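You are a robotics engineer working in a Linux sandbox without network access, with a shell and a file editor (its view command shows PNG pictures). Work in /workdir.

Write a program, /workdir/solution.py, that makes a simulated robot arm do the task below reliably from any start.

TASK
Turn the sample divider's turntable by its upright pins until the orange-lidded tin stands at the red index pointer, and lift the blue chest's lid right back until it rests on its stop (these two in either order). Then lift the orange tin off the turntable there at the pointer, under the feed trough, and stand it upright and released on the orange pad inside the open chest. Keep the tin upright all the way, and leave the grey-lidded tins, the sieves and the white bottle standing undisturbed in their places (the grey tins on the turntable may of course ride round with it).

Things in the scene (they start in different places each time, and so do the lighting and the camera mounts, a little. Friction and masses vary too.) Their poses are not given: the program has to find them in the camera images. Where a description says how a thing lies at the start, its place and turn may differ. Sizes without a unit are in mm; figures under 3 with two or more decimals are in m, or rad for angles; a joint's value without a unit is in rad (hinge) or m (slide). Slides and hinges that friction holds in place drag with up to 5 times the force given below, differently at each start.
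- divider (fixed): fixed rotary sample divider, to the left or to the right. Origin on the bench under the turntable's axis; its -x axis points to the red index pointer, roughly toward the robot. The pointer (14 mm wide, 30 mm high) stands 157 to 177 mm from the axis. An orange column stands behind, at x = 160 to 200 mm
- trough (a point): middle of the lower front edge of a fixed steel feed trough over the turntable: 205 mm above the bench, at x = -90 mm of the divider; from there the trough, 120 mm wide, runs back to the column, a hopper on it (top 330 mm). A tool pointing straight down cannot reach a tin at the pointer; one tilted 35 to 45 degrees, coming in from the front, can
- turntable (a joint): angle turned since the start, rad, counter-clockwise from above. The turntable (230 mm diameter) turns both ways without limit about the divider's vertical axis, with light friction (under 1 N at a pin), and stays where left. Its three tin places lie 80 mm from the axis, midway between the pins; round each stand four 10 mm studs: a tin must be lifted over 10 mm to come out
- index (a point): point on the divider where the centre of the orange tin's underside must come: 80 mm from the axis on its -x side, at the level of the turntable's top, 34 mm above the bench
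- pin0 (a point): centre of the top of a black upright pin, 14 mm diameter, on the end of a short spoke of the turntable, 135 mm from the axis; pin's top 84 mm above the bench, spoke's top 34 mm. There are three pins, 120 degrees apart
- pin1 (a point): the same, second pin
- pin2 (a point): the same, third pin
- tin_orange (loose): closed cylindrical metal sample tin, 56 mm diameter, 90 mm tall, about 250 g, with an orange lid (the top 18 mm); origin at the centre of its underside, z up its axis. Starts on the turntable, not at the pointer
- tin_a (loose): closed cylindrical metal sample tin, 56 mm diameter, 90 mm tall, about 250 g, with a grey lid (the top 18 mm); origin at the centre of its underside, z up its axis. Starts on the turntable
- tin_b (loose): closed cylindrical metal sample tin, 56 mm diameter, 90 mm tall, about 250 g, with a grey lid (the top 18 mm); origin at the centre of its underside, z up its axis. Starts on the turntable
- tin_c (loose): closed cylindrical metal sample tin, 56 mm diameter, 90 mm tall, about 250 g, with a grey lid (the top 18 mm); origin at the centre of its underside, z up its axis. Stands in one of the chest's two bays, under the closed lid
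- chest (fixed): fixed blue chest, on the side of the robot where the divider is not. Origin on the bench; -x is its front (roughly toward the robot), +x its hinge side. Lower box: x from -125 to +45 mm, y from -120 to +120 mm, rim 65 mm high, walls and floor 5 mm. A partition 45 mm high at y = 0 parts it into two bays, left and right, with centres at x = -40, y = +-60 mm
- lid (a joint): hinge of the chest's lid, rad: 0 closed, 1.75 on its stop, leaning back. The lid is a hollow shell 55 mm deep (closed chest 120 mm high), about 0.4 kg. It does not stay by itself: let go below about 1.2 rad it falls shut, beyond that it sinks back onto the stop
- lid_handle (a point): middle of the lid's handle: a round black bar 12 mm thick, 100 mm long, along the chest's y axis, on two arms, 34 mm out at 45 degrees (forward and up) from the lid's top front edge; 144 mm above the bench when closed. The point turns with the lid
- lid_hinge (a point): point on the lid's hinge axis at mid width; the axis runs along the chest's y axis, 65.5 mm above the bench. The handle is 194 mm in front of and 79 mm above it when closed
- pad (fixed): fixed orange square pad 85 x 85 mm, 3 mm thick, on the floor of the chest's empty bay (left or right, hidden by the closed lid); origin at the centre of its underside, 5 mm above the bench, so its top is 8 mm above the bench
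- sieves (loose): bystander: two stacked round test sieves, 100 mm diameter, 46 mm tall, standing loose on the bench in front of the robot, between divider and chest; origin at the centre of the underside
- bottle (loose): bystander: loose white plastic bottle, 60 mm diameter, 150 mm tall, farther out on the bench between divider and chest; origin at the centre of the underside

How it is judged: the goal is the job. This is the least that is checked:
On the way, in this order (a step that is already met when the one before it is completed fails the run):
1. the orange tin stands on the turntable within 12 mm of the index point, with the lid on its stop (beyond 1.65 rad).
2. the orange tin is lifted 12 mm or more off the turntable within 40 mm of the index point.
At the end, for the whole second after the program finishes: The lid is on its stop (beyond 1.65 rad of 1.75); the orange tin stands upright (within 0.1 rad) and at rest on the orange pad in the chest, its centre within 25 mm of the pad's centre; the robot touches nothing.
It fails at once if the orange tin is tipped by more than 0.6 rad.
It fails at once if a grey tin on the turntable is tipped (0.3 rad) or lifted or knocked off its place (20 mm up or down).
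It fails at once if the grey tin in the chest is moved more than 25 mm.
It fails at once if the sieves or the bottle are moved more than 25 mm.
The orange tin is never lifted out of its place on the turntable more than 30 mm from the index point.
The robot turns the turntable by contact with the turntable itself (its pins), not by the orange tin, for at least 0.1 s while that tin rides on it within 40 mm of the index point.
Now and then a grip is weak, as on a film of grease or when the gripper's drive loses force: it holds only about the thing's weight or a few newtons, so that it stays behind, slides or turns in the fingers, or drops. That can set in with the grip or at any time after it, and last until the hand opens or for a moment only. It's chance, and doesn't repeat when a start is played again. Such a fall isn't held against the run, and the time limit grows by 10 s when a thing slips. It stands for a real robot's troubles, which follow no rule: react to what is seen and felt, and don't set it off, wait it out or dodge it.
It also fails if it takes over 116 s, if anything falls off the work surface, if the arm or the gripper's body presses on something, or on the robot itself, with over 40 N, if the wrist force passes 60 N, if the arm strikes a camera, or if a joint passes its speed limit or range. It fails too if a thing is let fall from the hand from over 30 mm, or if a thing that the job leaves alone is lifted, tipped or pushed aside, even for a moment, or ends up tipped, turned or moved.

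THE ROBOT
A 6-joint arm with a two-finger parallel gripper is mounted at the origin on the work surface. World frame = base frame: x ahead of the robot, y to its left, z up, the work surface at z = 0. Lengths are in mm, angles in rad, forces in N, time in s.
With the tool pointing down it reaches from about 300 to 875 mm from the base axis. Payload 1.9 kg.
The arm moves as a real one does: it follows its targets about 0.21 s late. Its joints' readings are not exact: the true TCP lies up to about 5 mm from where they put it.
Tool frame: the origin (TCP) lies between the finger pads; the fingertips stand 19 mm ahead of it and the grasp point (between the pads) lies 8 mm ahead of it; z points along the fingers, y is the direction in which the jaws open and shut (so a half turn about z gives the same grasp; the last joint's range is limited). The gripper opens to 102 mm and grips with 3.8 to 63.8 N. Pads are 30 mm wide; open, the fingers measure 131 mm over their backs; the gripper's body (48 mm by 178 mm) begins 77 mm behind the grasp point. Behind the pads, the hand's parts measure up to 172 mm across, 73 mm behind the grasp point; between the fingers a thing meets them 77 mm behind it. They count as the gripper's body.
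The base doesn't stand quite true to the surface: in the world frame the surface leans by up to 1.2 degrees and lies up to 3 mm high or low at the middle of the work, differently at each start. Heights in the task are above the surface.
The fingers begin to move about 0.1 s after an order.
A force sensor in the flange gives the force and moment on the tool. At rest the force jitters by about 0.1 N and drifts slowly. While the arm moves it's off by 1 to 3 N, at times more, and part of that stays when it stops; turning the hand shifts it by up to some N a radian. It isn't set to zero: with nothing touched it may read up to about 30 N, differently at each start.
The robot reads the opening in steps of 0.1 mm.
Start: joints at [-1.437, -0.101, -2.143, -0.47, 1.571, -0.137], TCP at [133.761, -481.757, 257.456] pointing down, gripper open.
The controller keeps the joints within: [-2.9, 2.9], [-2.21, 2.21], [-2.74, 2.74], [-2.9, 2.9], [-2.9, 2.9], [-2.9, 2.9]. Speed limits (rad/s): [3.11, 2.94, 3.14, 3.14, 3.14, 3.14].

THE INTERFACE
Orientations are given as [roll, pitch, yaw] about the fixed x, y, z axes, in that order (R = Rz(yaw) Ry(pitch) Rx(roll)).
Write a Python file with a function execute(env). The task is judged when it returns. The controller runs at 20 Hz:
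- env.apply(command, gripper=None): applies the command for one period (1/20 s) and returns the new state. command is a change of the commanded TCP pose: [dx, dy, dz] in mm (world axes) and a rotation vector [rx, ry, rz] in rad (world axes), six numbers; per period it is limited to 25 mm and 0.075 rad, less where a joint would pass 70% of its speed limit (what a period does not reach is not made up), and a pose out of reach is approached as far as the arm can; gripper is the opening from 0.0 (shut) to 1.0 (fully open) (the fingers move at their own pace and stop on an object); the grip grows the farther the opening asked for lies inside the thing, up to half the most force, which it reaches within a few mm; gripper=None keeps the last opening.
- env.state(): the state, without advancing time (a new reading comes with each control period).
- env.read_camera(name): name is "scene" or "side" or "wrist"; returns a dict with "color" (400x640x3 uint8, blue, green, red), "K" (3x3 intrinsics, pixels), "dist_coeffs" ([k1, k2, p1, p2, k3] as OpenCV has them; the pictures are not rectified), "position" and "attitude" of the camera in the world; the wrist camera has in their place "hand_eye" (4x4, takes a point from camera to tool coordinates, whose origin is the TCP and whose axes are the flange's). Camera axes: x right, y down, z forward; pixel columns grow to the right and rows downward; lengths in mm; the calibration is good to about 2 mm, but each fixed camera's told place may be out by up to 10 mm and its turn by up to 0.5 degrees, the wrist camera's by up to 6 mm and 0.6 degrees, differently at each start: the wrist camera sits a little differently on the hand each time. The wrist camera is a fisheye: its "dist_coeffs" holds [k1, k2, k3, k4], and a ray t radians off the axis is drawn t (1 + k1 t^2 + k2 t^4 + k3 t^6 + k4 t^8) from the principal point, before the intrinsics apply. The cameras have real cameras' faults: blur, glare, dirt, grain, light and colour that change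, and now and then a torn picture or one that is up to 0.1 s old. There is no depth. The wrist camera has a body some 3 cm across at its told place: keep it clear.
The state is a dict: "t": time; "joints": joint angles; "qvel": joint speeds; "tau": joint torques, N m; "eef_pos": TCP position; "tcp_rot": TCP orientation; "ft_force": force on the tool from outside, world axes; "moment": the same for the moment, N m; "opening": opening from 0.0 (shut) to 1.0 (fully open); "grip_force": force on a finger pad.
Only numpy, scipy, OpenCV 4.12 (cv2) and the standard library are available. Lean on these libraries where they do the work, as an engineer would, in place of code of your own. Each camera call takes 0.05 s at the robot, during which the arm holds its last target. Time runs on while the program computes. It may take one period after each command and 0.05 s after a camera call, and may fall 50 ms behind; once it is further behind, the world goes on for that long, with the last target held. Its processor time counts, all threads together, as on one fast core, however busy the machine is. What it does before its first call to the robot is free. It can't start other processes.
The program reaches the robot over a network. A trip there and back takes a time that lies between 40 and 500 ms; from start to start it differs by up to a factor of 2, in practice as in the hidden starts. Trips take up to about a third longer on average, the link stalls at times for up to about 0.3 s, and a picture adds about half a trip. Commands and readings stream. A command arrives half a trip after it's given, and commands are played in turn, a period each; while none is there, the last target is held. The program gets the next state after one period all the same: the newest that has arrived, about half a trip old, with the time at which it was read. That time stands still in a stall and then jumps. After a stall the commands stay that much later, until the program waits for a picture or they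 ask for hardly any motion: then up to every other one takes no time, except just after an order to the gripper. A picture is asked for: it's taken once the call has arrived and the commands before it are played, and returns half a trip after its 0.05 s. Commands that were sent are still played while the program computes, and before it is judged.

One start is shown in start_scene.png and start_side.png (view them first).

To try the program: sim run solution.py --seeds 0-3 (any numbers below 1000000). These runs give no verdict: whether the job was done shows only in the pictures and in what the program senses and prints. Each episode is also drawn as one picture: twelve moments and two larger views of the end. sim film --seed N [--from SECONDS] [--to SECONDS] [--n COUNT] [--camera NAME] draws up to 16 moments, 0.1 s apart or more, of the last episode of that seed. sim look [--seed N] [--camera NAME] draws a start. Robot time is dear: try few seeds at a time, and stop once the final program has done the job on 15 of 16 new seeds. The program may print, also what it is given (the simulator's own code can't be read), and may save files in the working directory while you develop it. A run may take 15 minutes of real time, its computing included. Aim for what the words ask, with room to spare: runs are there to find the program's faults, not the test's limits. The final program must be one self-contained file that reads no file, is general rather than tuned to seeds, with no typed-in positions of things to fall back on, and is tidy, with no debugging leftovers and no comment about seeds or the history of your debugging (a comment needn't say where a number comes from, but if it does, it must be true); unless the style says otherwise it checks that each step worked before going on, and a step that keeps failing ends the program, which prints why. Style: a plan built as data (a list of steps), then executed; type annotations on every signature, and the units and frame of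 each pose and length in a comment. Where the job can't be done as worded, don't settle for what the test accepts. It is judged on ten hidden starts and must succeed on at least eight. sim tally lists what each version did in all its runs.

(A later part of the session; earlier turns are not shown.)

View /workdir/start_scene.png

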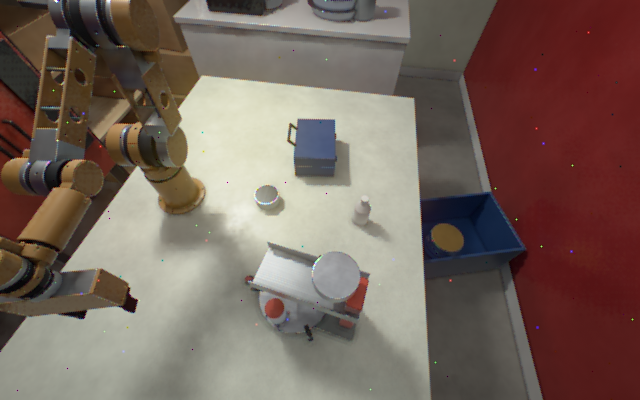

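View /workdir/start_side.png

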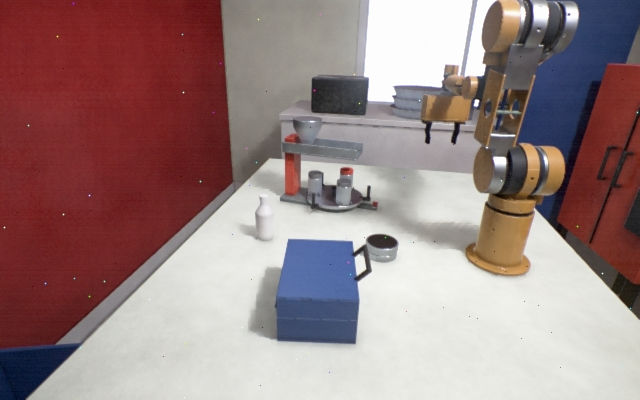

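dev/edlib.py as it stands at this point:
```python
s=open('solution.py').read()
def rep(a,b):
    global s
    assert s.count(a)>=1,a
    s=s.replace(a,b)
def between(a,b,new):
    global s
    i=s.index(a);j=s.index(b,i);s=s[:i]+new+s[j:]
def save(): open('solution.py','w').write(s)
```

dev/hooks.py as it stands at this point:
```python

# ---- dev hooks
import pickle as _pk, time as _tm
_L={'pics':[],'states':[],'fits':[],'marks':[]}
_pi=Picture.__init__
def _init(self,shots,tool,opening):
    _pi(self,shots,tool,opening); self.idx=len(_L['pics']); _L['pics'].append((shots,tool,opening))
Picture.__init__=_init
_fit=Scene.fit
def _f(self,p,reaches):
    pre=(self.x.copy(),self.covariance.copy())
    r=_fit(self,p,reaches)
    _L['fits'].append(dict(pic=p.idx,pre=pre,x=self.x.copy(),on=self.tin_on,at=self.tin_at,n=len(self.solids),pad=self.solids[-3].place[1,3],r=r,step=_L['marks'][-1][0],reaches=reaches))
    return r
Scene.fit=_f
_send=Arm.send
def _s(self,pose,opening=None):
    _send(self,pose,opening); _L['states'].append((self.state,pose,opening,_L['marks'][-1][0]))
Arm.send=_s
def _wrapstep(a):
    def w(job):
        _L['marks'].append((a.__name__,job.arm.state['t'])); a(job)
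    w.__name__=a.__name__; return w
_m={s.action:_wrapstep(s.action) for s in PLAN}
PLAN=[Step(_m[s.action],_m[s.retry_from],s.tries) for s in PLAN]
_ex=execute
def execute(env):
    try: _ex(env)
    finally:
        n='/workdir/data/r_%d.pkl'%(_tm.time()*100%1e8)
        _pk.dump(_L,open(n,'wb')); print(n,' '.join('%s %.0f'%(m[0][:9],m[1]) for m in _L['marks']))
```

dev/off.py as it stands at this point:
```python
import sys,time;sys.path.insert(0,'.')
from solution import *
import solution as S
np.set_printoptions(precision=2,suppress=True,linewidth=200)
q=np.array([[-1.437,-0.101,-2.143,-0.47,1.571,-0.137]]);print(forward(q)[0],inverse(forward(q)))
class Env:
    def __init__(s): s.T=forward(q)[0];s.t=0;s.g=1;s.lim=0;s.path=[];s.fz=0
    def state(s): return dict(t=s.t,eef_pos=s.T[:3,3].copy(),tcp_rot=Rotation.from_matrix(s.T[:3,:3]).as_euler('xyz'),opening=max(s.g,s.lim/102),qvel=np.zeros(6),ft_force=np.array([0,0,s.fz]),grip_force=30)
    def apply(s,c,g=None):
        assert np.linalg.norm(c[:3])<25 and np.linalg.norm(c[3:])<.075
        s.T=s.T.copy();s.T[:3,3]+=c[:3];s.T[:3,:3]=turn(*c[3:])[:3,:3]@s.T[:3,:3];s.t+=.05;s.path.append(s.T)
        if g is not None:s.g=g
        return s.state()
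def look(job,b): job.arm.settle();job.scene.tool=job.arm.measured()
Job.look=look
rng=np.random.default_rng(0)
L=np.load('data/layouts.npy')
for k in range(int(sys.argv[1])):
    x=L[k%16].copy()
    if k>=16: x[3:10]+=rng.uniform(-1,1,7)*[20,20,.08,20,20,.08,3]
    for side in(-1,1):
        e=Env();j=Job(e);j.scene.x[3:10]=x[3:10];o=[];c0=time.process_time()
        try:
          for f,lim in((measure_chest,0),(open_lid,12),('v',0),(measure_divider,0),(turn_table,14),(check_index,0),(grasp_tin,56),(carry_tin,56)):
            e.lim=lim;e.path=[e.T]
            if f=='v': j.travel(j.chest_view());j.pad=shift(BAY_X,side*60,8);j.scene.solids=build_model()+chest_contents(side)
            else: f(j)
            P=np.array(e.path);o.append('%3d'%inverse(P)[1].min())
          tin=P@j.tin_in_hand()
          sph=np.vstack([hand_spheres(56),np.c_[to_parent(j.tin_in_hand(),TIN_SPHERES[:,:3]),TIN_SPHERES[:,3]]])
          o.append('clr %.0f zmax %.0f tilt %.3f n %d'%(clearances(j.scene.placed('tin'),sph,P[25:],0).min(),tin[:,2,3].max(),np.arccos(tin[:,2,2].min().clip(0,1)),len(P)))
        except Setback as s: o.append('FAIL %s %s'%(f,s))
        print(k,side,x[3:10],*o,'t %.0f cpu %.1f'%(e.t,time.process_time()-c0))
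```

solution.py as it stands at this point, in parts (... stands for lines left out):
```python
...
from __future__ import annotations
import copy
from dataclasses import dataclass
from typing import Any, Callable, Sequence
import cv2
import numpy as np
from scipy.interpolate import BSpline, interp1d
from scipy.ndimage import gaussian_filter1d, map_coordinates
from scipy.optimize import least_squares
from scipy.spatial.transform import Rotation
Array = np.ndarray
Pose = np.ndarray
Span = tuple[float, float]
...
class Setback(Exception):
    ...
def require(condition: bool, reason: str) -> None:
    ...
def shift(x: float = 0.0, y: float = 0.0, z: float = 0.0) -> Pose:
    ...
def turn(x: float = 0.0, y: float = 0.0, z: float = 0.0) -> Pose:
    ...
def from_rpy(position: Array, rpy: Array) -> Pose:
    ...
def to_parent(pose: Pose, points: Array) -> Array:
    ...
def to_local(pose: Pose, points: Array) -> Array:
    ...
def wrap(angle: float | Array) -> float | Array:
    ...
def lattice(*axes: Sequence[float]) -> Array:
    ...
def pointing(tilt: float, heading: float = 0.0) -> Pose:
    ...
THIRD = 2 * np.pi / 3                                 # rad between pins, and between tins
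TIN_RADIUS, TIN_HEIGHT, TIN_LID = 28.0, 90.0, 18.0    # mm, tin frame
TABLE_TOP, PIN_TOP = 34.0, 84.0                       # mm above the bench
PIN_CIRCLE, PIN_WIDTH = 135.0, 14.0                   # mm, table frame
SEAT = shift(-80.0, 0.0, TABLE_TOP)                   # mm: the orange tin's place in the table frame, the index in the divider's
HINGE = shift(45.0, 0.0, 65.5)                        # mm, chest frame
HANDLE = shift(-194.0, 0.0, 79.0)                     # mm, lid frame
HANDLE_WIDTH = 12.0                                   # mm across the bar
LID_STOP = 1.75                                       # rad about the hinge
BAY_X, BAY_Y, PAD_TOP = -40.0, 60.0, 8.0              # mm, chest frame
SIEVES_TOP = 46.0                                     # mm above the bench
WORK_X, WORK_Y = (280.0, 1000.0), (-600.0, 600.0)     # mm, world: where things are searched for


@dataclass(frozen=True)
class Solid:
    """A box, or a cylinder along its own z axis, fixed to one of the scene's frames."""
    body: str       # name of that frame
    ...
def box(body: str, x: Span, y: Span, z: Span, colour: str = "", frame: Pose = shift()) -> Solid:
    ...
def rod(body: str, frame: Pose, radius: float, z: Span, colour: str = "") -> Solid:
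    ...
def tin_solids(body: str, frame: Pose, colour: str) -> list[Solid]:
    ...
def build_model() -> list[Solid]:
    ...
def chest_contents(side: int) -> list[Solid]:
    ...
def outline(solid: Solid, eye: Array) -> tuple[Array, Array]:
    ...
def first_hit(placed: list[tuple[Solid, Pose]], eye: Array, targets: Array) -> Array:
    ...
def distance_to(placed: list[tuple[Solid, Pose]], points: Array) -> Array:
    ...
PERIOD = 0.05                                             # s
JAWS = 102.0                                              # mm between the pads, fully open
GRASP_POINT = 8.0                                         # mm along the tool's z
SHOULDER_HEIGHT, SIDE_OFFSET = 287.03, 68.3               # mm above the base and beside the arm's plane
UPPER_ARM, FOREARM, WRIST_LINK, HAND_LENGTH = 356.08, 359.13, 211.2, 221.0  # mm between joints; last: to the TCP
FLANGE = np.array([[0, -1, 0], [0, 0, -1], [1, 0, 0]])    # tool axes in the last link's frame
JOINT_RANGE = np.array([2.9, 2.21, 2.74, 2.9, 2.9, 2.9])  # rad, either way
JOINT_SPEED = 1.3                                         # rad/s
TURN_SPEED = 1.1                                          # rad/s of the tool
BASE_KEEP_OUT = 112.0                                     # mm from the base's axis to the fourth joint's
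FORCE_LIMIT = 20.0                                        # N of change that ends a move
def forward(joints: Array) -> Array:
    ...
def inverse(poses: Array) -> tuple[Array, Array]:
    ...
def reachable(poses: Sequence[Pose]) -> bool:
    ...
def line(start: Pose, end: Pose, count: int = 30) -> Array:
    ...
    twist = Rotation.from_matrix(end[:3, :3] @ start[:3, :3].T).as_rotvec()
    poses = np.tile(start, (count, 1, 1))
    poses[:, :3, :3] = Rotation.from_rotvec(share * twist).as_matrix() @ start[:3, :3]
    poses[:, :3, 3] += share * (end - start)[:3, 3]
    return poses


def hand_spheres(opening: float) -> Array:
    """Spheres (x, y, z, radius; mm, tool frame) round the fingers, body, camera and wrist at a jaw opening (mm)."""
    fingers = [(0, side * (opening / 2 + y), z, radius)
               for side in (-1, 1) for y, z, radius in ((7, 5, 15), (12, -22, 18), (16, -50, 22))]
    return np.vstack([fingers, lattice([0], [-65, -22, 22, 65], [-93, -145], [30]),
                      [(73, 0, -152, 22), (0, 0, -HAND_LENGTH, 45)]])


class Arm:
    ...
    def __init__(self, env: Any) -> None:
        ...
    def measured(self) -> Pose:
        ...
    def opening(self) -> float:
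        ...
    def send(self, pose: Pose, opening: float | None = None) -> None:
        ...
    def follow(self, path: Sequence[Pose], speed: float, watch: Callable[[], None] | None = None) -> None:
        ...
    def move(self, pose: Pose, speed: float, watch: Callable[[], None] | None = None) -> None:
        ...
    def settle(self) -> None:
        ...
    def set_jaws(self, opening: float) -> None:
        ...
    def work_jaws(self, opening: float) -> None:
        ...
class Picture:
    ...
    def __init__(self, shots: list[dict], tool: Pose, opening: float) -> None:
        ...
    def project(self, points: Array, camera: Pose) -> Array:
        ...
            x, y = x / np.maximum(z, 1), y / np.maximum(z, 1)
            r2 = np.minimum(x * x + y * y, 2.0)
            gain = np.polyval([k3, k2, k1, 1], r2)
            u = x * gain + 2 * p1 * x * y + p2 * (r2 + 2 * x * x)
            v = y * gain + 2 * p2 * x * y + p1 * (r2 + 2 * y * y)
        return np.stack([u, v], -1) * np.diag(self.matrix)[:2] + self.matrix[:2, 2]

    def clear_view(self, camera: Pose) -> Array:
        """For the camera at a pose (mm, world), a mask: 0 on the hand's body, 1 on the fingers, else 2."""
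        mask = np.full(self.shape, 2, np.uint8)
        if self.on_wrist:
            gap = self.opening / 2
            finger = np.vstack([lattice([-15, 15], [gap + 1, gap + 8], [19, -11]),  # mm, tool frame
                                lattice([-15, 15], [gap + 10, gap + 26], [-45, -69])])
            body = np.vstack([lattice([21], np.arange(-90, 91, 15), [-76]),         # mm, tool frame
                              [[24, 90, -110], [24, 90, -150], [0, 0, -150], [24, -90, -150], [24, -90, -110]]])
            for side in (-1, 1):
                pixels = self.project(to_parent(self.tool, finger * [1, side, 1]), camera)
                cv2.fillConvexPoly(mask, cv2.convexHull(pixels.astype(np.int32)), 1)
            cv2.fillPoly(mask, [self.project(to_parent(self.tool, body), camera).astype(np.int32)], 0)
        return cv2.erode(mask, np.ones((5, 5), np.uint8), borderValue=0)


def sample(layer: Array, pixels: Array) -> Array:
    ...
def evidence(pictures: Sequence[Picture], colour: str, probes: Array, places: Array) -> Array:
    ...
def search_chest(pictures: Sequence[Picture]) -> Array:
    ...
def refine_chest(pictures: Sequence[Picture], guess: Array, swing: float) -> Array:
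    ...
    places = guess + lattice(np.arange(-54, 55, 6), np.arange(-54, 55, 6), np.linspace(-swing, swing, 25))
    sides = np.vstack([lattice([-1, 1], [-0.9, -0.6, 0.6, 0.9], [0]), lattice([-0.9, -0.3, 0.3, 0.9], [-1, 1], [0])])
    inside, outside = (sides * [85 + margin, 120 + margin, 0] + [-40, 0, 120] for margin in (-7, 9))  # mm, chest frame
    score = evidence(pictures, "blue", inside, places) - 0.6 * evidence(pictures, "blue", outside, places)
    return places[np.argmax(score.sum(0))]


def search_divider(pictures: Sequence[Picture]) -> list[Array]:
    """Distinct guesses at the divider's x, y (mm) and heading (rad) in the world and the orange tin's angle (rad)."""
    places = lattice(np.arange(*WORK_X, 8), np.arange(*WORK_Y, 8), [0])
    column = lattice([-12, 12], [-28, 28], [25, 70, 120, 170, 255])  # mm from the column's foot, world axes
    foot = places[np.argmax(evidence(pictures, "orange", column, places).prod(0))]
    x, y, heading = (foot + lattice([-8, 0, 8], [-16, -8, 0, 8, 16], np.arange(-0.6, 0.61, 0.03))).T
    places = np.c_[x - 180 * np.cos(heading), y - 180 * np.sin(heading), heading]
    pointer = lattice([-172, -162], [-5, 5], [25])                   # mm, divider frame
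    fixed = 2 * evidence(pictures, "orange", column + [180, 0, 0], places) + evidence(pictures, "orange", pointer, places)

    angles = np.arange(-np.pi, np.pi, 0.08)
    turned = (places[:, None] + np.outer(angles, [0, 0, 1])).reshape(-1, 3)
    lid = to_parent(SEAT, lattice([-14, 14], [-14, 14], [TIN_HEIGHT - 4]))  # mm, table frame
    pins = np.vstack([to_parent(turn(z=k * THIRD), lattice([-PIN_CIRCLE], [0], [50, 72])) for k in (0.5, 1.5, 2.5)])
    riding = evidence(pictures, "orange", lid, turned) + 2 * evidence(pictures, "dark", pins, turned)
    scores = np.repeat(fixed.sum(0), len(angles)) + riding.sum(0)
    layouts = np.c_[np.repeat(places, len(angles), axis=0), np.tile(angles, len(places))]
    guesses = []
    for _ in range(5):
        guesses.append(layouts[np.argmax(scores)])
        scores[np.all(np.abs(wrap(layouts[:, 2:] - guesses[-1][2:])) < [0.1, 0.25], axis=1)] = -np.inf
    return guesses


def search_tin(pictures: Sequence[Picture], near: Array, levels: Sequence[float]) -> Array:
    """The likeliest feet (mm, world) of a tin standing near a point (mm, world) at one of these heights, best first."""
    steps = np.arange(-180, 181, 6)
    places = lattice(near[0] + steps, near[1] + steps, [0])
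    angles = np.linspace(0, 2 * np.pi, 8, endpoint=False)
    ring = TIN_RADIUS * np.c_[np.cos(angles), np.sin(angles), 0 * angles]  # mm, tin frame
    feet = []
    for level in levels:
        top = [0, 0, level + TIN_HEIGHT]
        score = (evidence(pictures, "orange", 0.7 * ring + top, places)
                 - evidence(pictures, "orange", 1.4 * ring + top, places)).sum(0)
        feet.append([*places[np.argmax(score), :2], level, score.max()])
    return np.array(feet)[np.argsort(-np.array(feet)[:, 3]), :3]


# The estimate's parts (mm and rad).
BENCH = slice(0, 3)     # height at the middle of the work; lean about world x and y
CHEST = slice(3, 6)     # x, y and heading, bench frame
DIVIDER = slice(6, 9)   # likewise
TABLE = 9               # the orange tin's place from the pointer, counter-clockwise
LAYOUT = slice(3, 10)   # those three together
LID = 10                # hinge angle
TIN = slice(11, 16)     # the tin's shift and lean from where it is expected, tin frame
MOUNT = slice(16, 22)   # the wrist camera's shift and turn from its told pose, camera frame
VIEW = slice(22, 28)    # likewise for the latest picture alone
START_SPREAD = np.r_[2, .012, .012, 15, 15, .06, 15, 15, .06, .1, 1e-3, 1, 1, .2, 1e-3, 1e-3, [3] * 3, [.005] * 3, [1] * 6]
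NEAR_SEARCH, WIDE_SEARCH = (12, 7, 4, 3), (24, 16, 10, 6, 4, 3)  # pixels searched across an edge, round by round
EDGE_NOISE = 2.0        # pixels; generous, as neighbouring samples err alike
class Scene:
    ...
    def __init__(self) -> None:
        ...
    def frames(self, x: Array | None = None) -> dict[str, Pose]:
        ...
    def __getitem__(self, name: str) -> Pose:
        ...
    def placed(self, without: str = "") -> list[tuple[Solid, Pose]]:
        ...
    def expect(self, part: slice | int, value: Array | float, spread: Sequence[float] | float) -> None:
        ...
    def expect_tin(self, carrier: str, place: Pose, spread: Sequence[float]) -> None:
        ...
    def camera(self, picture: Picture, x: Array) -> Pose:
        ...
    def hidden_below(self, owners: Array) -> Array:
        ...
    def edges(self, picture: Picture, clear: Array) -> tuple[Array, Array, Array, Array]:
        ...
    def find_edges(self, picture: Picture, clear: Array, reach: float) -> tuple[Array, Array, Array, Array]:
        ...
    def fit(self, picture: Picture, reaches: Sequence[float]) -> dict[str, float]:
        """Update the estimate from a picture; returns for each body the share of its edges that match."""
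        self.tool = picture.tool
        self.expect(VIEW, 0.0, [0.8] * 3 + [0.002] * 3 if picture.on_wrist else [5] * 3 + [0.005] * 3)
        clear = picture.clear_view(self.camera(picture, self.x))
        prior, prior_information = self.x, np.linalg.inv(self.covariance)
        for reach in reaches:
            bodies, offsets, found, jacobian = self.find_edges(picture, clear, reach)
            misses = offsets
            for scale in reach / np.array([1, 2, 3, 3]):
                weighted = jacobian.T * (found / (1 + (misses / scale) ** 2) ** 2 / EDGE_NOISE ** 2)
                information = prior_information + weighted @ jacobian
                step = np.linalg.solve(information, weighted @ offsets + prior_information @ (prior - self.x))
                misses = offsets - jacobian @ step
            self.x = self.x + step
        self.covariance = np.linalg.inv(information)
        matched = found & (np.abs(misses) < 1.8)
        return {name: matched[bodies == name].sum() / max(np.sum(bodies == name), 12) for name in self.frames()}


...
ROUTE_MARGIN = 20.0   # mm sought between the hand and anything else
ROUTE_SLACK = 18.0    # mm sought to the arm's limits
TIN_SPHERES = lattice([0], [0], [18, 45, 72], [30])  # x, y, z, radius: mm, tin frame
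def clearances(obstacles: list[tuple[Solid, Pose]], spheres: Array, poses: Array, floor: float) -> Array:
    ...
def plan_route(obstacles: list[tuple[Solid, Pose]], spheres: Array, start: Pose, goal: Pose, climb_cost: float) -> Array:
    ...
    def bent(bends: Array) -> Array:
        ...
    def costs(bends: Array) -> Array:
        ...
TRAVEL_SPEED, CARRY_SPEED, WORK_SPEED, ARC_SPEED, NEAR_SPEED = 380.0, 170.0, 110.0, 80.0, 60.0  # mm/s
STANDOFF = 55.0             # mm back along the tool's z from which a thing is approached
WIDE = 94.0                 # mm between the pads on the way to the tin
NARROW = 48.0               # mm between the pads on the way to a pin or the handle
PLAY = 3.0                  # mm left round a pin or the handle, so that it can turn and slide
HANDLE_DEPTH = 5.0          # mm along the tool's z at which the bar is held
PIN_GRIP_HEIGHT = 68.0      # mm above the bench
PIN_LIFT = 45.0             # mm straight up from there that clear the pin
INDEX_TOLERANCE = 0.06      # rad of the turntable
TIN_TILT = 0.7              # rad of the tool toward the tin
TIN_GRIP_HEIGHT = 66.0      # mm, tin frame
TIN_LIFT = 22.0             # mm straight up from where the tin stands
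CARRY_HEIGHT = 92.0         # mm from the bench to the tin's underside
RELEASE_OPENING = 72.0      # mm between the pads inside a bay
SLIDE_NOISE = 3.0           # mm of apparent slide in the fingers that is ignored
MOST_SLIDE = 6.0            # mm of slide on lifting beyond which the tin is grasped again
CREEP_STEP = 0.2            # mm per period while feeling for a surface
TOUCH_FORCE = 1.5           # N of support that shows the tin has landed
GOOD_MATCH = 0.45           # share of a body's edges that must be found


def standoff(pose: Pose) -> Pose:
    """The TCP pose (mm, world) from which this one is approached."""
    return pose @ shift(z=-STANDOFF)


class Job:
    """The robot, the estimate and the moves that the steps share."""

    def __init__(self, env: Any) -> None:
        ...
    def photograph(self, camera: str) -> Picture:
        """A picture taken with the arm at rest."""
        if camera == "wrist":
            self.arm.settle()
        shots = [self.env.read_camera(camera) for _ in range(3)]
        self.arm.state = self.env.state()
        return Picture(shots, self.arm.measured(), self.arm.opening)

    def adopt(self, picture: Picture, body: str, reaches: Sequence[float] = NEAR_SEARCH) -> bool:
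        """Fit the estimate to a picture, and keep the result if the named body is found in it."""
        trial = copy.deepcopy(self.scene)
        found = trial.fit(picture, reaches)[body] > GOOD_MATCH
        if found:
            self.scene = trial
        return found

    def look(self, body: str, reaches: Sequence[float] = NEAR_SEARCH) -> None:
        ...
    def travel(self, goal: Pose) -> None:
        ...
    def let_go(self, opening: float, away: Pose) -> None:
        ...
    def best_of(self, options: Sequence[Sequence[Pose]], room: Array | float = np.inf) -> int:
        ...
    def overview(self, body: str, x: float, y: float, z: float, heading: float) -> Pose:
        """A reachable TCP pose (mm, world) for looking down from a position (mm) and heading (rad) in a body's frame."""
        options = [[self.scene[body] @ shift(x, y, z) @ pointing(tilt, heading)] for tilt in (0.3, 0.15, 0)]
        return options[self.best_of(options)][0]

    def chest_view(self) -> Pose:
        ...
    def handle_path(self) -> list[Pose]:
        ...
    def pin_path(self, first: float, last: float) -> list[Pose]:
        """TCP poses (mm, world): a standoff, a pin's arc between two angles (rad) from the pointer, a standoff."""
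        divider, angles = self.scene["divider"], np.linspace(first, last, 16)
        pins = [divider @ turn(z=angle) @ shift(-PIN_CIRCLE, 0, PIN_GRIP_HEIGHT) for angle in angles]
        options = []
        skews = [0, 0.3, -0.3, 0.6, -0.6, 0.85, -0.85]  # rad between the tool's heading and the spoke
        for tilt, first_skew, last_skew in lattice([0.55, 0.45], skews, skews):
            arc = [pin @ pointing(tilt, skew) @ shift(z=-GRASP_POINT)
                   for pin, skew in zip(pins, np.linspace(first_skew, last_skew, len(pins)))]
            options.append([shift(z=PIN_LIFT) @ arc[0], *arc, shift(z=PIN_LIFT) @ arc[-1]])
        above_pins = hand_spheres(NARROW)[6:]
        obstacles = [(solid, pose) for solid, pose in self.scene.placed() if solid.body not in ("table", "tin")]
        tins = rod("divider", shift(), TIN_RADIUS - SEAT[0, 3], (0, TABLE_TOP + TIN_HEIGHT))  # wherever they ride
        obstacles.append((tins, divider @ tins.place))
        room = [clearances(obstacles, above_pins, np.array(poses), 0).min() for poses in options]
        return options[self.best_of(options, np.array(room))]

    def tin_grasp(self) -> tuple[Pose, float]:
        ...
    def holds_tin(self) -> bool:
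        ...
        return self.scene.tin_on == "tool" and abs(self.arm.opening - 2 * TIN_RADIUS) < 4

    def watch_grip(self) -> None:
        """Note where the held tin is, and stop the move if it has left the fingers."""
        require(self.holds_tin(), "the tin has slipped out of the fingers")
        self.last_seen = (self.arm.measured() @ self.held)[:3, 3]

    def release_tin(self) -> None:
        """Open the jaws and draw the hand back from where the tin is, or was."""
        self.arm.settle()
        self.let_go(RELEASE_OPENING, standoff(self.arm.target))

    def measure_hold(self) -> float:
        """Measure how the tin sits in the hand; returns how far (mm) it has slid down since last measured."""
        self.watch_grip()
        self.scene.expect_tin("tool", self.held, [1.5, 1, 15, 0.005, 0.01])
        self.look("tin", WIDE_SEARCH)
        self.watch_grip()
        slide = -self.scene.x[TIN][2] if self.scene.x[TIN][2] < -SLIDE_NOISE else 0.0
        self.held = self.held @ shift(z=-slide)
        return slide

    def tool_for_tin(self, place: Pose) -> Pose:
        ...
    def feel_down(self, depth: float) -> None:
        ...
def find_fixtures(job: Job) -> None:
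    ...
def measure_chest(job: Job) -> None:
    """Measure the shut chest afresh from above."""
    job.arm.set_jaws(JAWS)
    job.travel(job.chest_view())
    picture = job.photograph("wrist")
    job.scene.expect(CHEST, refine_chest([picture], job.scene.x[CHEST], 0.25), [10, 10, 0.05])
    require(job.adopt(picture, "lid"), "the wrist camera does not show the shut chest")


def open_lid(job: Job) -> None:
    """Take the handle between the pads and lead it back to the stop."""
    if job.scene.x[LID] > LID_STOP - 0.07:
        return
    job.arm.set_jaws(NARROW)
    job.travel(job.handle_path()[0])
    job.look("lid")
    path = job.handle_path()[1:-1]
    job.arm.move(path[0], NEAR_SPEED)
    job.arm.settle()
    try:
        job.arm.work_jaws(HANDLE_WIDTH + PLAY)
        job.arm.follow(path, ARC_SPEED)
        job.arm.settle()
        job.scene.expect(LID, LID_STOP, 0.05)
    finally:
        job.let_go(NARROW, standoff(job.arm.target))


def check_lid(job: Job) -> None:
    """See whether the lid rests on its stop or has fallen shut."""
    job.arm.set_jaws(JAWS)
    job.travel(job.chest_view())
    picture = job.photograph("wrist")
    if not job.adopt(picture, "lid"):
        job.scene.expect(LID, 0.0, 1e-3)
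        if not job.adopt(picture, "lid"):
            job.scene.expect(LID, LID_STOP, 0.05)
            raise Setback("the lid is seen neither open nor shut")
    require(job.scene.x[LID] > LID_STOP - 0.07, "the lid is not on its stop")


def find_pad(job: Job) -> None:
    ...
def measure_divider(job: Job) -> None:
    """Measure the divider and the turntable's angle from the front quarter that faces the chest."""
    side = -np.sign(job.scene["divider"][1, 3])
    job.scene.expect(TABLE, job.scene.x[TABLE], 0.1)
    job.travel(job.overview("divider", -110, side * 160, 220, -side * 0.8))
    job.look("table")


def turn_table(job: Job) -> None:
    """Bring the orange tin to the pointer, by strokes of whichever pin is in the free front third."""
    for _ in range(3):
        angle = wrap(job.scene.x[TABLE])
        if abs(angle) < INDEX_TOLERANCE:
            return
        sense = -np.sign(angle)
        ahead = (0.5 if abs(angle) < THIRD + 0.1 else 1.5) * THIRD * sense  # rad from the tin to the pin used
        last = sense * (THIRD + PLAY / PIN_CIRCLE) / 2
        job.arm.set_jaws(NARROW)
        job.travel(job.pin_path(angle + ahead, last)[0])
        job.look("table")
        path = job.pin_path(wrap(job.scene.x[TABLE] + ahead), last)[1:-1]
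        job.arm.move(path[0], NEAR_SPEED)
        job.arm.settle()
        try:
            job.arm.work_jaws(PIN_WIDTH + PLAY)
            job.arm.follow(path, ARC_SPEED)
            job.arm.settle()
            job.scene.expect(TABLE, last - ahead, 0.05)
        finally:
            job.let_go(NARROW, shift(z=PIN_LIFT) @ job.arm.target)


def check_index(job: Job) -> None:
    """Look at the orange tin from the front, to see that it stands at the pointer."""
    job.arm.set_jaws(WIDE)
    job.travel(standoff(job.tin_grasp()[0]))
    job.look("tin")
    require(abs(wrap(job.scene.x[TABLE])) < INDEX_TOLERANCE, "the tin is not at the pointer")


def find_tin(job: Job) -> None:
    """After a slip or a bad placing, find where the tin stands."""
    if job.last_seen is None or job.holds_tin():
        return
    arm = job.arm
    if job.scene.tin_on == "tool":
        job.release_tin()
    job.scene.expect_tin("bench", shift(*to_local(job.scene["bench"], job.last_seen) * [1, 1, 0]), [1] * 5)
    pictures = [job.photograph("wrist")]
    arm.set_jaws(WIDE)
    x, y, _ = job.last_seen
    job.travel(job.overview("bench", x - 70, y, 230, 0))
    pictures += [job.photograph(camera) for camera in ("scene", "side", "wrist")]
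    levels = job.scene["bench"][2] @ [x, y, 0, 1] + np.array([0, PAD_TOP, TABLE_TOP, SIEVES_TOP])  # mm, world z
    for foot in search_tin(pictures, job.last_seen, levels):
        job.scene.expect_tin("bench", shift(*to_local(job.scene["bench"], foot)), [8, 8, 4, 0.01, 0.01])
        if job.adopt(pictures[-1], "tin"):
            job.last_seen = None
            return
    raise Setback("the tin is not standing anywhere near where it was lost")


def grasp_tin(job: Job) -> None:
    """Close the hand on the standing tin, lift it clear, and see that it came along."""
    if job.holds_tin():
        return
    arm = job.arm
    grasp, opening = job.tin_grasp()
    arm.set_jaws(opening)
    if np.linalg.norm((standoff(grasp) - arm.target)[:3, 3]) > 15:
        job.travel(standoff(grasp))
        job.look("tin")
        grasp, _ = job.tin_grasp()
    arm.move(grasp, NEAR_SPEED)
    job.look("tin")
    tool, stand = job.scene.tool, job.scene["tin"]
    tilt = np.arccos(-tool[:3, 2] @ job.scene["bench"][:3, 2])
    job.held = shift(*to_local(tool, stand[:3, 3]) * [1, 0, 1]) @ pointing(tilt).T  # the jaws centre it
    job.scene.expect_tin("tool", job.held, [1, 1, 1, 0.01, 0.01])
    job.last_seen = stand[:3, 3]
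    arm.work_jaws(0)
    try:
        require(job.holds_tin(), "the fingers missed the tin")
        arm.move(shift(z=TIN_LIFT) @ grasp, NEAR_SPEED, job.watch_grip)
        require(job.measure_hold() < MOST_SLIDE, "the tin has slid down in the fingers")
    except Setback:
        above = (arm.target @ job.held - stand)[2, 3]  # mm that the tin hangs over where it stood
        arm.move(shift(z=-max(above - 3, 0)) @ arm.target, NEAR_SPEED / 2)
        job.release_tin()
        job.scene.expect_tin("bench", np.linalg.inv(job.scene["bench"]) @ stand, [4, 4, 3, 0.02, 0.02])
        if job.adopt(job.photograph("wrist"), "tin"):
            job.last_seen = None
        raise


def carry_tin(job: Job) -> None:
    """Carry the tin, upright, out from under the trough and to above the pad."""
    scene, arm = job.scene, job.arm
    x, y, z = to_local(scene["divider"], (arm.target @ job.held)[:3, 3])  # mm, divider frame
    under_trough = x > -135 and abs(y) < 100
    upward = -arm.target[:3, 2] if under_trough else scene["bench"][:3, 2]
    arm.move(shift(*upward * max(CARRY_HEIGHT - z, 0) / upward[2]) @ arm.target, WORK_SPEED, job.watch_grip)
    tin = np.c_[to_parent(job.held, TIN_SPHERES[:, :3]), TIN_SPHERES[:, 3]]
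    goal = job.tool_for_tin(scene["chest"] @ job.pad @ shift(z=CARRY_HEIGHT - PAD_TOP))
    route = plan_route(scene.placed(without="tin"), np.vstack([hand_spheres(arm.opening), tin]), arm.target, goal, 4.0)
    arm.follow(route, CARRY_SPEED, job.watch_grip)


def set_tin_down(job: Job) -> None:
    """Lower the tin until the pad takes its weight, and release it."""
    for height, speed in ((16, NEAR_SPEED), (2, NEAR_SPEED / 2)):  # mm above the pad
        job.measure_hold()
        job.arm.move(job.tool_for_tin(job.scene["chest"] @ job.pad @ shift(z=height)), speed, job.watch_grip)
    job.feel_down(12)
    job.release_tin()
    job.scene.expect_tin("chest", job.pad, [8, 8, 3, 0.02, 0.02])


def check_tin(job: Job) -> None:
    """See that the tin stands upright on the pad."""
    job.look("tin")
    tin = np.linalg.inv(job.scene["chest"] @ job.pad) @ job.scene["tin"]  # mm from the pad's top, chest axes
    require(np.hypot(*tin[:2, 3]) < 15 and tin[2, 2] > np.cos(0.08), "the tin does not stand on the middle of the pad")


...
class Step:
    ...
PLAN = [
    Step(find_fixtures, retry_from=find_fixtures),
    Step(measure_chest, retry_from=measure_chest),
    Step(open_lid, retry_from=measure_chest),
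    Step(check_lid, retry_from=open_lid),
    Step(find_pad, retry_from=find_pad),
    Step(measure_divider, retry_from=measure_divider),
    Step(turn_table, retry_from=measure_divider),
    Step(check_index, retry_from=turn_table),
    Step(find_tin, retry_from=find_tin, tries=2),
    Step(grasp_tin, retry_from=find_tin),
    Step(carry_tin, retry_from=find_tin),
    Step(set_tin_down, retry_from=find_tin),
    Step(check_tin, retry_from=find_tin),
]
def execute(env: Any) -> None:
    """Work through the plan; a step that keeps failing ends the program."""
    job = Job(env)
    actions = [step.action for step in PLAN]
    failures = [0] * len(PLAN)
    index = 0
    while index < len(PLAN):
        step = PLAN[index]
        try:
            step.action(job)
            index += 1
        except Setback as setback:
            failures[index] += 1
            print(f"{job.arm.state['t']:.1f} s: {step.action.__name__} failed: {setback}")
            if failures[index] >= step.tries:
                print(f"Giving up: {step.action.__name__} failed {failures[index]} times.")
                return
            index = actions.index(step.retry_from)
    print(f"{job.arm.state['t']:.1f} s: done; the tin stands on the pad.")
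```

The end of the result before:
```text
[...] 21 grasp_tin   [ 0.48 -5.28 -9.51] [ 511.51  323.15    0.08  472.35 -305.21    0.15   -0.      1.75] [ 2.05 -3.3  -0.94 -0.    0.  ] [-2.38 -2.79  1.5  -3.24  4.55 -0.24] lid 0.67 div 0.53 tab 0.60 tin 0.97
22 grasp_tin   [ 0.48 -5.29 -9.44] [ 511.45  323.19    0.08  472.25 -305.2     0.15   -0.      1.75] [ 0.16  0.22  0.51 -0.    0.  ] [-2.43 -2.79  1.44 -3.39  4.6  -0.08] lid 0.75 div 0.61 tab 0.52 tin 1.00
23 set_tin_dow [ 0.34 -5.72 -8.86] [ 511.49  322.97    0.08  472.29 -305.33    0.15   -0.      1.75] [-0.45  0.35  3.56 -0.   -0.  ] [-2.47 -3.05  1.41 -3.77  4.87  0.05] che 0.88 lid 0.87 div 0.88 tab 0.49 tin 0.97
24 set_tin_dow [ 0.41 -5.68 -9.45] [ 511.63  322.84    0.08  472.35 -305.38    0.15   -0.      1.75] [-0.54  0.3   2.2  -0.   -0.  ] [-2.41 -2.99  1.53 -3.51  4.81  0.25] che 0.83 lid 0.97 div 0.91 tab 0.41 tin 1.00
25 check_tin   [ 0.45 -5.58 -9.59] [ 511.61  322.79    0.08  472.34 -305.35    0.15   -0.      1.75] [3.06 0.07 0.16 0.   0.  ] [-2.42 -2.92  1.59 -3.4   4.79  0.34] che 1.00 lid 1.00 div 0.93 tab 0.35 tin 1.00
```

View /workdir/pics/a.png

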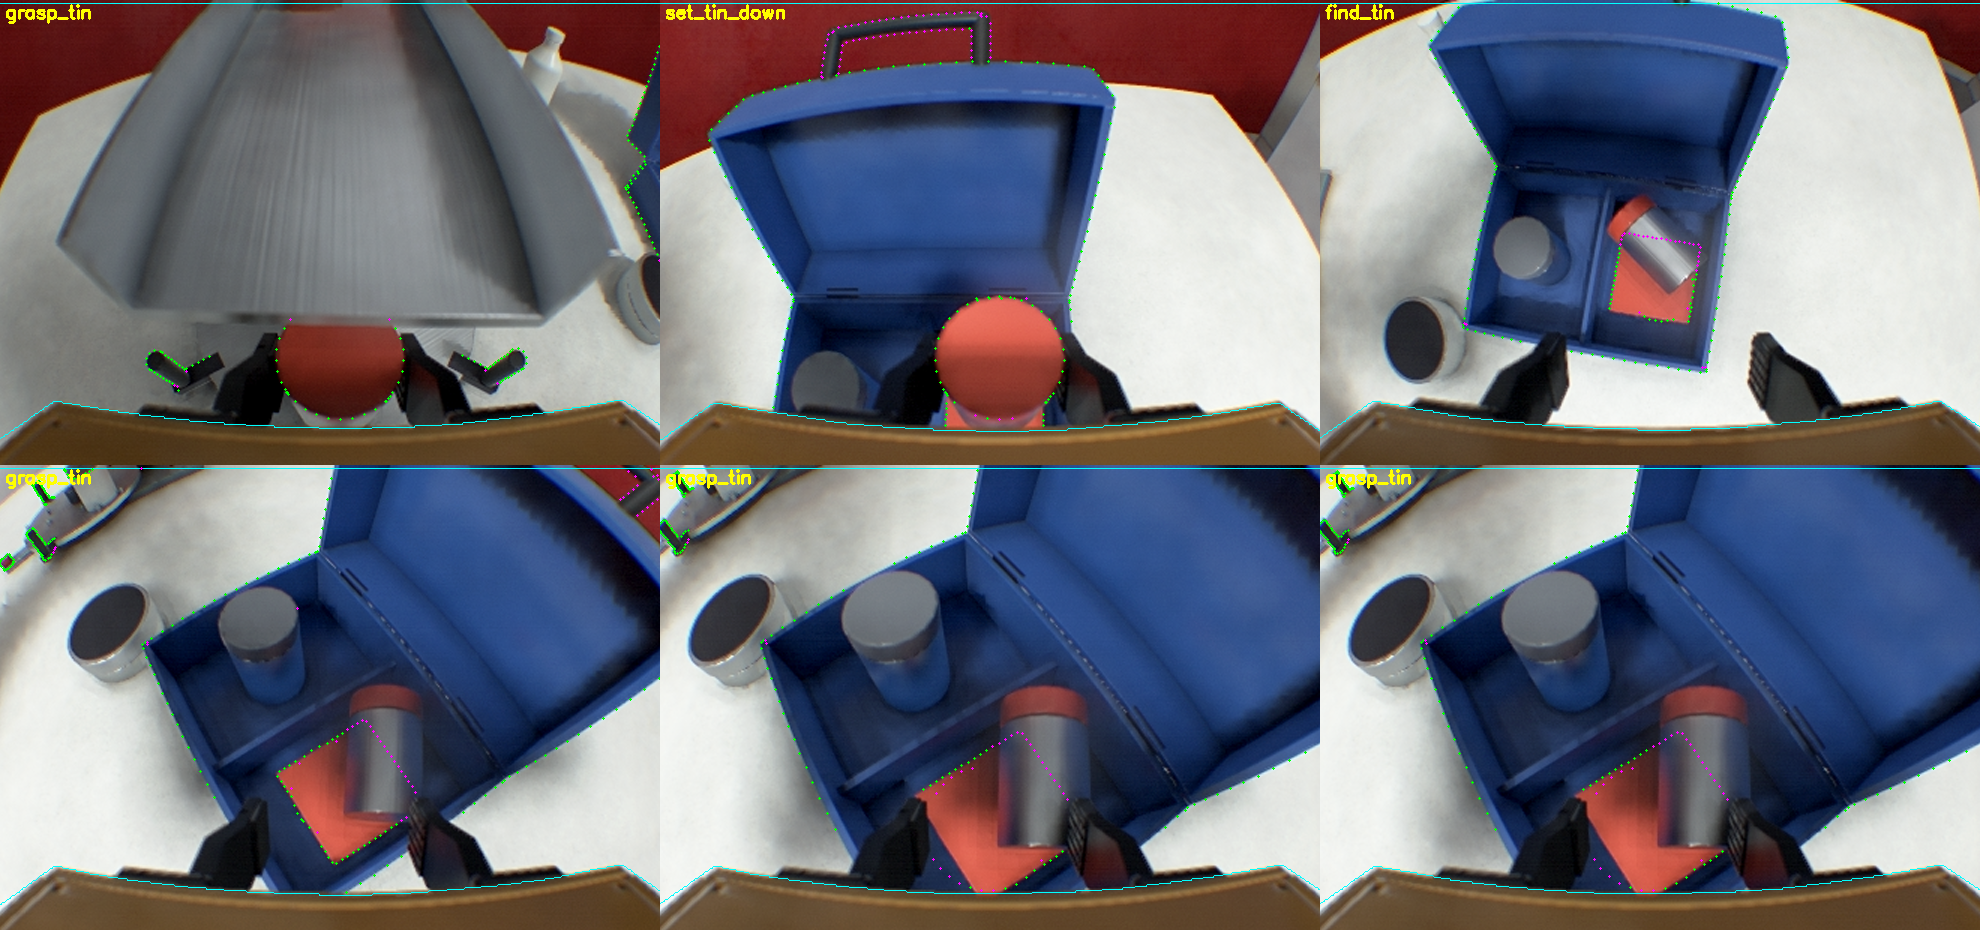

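```bash
cd /workdir; python3 - <<'E'
import sys;sys.path.insert(0,'dev')
from edlib import *
between('    angles = np.arange(-np.pi, np.pi, 0.08)','    guesses = []','''    scores = (fixed.sum(0)[:, None] + table_evidence(pictures, places)).ravel()
    layouts = np.c_[np.repeat(places, len(TABLE_ANGLES), axis=0), np.tile(TABLE_ANGLES, len(places))]
''')
rep('''def search_divider(''','''def table_evidence(pictures: Sequence[Picture], places: Array) -> Array:
    """Per place of the divider (x, y in mm and heading in rad; world) and table angle, how well tin and pins show."""
    turned = (places[:, None] + np.outer(TABLE_ANGLES, [0, 0, 1])).reshape(-1, 3)
    lid = to_parent(SEAT, lattice([-14, 14], [-14, 14], [TIN_HEIGHT - 4]))  # mm, table frame
    pin = lattice([-PIN_CIRCLE], [0], [50, 72])                             # mm, along a spoke
    pins = np.vstack([to_parent(turn(z=k * THIRD), pin) for k in (0.5, 1.5, 2.5)])
    score = evidence(pictures, "orange", lid, turned) + 2 * evidence(pictures, "dark", pins, turned)
    return score.sum(0).reshape(len(places), -1)


def search_divider(''')
rep('''WORK_X, WORK_Y =''','''TABLE_ANGLES = np.arange(-np.pi, np.pi, 0.08)         # rad from the pointer: where the orange tin is searched for
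WORK_X, WORK_Y =''')
between('def search_tin','# The estimate','''def search_tin(pictures: Sequence[Picture], near: Array, levels: Array) -> list[Array]:
    """Likely feet (mm, world) of a tin standing near a point (mm, world) at these levels (mm, world z), best first."""
    steps = np.arange(-180, 181, 6)
    places = lattice(near[0] + steps, near[1] + steps, [0])
    angles = np.linspace(0, 2 * np.pi, 8, endpoint=False)
    ring = TIN_RADIUS * np.c_[np.cos(angles), np.sin(angles), 0 * angles]  # mm, tin frame
    scores = np.array([(evidence(pictures, "orange", 0.7 * ring + [0, 0, top], places)
                        - evidence(pictures, "orange", 1.4 * ring + [0, 0, top], places)).sum(0)
                       for top in levels + TIN_HEIGHT])
    best = scores.max(1)
    return [np.r_[places[scores[i].argmax(), :2], levels[i]] for i in np.argsort(-best) if best[i] > 0.5]


''')
rep('''    def clear_view(''','''    def ignore_orange(self, corners: Array) -> None:
        """Blank the orange hue over a flat thing with these corners (mm, world)."""
        cv2.fillConvexPoly(self.hues["orange"], cv2.convexHull(self.project(corners, self.pose).astype(np.int32)), 0)

    def clear_view(''')
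rep('max(np.sum(bodies == name), 12)','max(np.sum(bodies == name), 18)')
between('    def release_tin','    def measure_hold','''    def knows_tin(self) -> bool:
        """Whether the tin is in the hand or has been seen standing since the hand last went for it."""
        return self.last_seen is None or self.holds_tin()

    def tin_is_placed(self) -> bool:
        """Whether the tin is known to stand upright near the middle of the pad."""
        tin = np.linalg.inv(self.scene["chest"] @ self.pad) @ self.scene["tin"]  # mm from the pad's top, chest axes
        return self.last_seen is None and np.linalg.norm(tin[:3, 3]) < PAD_TOLERANCE and tin[2, 2] > np.cos(0.08)

    def lid_is_open(self) -> bool:
        """Whether the lid is believed to rest on its stop."""
        return self.scene.x[LID] > LID_STOP - 0.07

    def release_tin(self) -> None:
        """Open the jaws and draw the hand back, or else up, from where the tin is or was."""
        here = self.arm.target
        self.let_go(RELEASE_OPENING, next((away for away in (standoff(here), shift(z=STANDOFF) @ here)
                                           if reachable(line(here, away)[1:])), here))

''')
rep('''    if job.scene.x[LID] > LID_STOP - 0.07:
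        return
''','')
rep('require(job.scene.x[LID] > LID_STOP - 0.07,','require(job.lid_is_open(),')
between('    job.scene.expect(TABLE, job.scene.x[TABLE], 0.1)','def turn_table','''    job.arm.set_jaws(JAWS)
    job.travel(job.overview("divider", -110, side * 160, 220, -side * 0.8))
    picture = job.photograph("wrist")
    job.scene.expect(TABLE, job.scene.x[TABLE], 0.1)
    if not job.adopt(picture, "table"):
        pictures = [picture, job.photograph("scene"), job.photograph("side")]
        job.scene.expect(TABLE, TABLE_ANGLES[np.argmax(table_evidence(pictures, job.scene.x[None, DIVIDER]))], 0.1)
        job.look("table")


''')
between('def find_tin','    arm.set_jaws(opening)','''def find_tin(job: Job) -> None:
    """After a slip or a bad placing, find where the tin stands."""
    x, y, z = to_local(job.scene["bench"], job.last_seen)  # mm, bench frame
    job.release_tin()
    job.scene.expect_tin("bench", shift(x, y, min(z, TABLE_TOP)), [1] * 5)  # for the route to keep clear of
    close = job.photograph("wrist")
    job.arm.set_jaws(JAWS)
    job.travel(job.overview("bench", max(x - 70, 340), y - np.copysign(140, y), 275, 0))
    wide = job.photograph("wrist")
    pictures = [close, wide, job.photograph("scene"), job.photograph("side")]
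    for picture in pictures:
        picture.ignore_orange(to_parent(job.scene["chest"] @ job.pad, lattice([-50, 50], [-50, 50], [0])))
    levels = to_parent(job.scene["bench"], lattice([x], [y], [0, PAD_TOP, TABLE_TOP, SIEVES_TOP]))[:, 2]
    for foot in search_tin(pictures, job.last_seen, levels):
        job.scene.expect_tin("bench", shift(*to_local(job.scene["bench"], foot)), [8, 8, 4, 0.01, 0.01])
        if any([job.adopt(picture, "tin", least=SURE_MATCH) for picture in (wide, close)]):
            job.last_seen = None
            return
    raise Setback("the tin is not standing anywhere near where it was lost")


def grasp_tin(job: Job) -> None:
    """Close the hand on the standing tin and lift it clear; if it does not come along, stand it back."""
    if job.holds_tin():
        return
    arm = job.arm
    job.last_seen = job.scene["tin"][:3, 3]
    grasp, opening = job.tin_grasp()
''')
rep('''    job.last_seen = stand[:3, 3]
''','')
rep('''in the fingers")
    except''','''in the fingers")
        require(arm.state["grip_force"] > FIRM_GRIP, "the grip is weak")
    except''')
rep('''if job.adopt(job.photograph("wrist"), "tin"):''','''if job.adopt(job.photograph("wrist"), "tin", least=SURE_MATCH):''')
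rep('''reaches: Sequence[float] = NEAR_SEARCH) -> bool:
        """Fit the estimate to a picture, and keep the result if the named body is found in it."""''','''reaches: Sequence[float] = NEAR_SEARCH,
              least: float = GOOD_MATCH) -> bool:
        """Fit the estimate to a picture; keep the result if at least this share of the body's edges match."""''')
rep('[body] > GOOD_MATCH\n        if found','[body] > least\n        if found')
between('GOOD_MATCH = 0.45','\n\n\ndef standoff','''FIRM_GRIP = 15.0            # N on a pad
PAD_TOLERANCE = 15.0        # mm from the pad's centre
GOOD_MATCH = 0.45           # share of a body's edges that must be found where it is expected
SURE_MATCH = 0.7            # likewise, for a tin that has been loose''')
between('    tin = np.linalg.inv(job.scene["chest"] @ job.pad) @ job.scene["tin"]','def execute','''    job.last_seen = None
    require(job.tin_is_placed(), "the tin does not stand on the middle of the pad")


# ---------------------------------------------------------------------------- the plan

@dataclass(frozen=True)
class Step:
    """One action, which raises a Setback if it does not work."""
    action: Callable[[Job], None]
    retry_from: Callable[[Job], None]              # the action to go back to after a setback
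    unless: Sequence[Callable[[Job], bool]] = ()   # conditions, any of which makes the action needless
    tries: int = 3


PLAN = [
    Step(find_fixtures, retry_from=find_fixtures),
    Step(measure_chest, retry_from=measure_chest),
    Step(open_lid, retry_from=measure_chest, unless=[Job.lid_is_open]),
    Step(check_lid, retry_from=open_lid),
    Step(find_pad, retry_from=find_pad),
    Step(measure_divider, retry_from=measure_divider),
    Step(turn_table, retry_from=measure_divider),
    Step(check_index, retry_from=measure_divider),
    Step(find_tin, retry_from=find_tin, unless=[Job.knows_tin], tries=2),
    Step(grasp_tin, retry_from=find_tin, unless=[Job.holds_tin, Job.tin_is_placed]),
    Step(carry_tin, retry_from=find_tin, unless=[Job.tin_is_placed]),
    Step(set_tin_down, retry_from=find_tin, unless=[Job.tin_is_placed]),
    Step(check_tin, retry_from=find_tin),
]


''')
rep('''    if job.holds_tin():
        return
    arm = job.arm
    job.last''','''    arm = job.arm
    job.last''')
rep('''            step.action(job)
''','''            if not any(condition(job) for condition in step.unless):
                step.action(job)
''')
rep('''        above_pins = hand_spheres(NARROW)[6:]
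''','')
rep('clearances(obstacles, above_pins,','clearances(obstacles, BODY_SPHERES,')
between('def hand_spheres','class Arm','''# Spheres round the hand's body, the camera and the wrist: x, y, z, radius; mm, tool frame.
BODY_SPHERES = np.vstack([lattice([0], [-65, -22, 22, 65], [-93, -145], [30]),
                          [(73, 0, -152, 22), (0, 0, -HAND_LENGTH, 45)]])


def hand_spheres(opening: float) -> Array:
    """Those spheres, and more (mm, tool frame) round the fingers at a jaw opening (mm)."""
    fingers = [(0, side * (opening / 2 + y), z, radius)
               for side in (-1, 1) for y, z, radius in ((7, 5, 15), (12, -22, 18), (16, -50, 22))]
    return np.vstack([BODY_SPHERES, fingers])


''')
rep('''        options = [[self.scene[body] @ shift(x, y, z) @ pointing(tilt, heading)] for tilt in (0.3, 0.15, 0)]
        return options[self.best_of(options)][0]''','''        options = np.array([self.scene[body] @ shift(x, y, z + rise) @ pointing(tilt, heading)
                            for rise, tilt in lattice([0, 60, 120], [0.3, 0.15, 0])])
        room = clearances(self.scene.placed(), hand_spheres(JAWS), options, 0).min(1)
        return options[self.best_of(options[:, None], room)]''')
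save()
E
sed -i 's/_m\[s.retry_from\],s.tries/_m[s.retry_from],s.unless,s.tries/' dev/hooks.py
python3 - <<'E'
s=open('/workdir/dev/off.py').read()
s=s.replace("Job.look=look","""Job.look=look
Job.photograph=lambda j,c:look(j,c)
Job.adopt=lambda *a,**k:True
S.refine_chest=lambda p,g,s:g""").replace("L=np.load('data/layouts.npy')","L=np.load('data/layouts.npy');L[2,4]=-294;L[7,4]=-240;L[8,7]=-275;L[10,4]=-296;L[13,4]=-302")
open('/workdir/dev/off.py','w').write(s)
E
OMP_NUM_THREADS=1 python3 dev/off.py 48 > /tmp/o.txt; grep -c . /tmp/o.txt; grep FAIL /tmp/o.txt; tail -2 /tmp/o.txt
```

```text
4
 [  -0.     -0.     -1.    257.01]
 [   0.      0.      0.      1.  ]] (array([[-1.44, -0.1 , -2.14, -0.47,  1.57, -0.14]]), array([214.4]))
Traceback (most recent call last):
  File "/workdir/dev/off.py", line 30, in <module>
    else: f(j)
          ~^^^
  File "/workdir/solution.py", line 1042, in grasp_tin
    require(job.measure_hold() < MOST_SLIDE, "the tin has slid down in the fingers")
            ~~~~~~~~~~~~~~~~^^
  File "/workdir/solution.py", line 866, in measure_hold
    self.look("tin", WIDE_SEARCH)
    ~~~~~~~~~^^^^^^^^^^^^^^^^^^^^
TypeError: look() takes 2 positional arguments but 3 were given
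```

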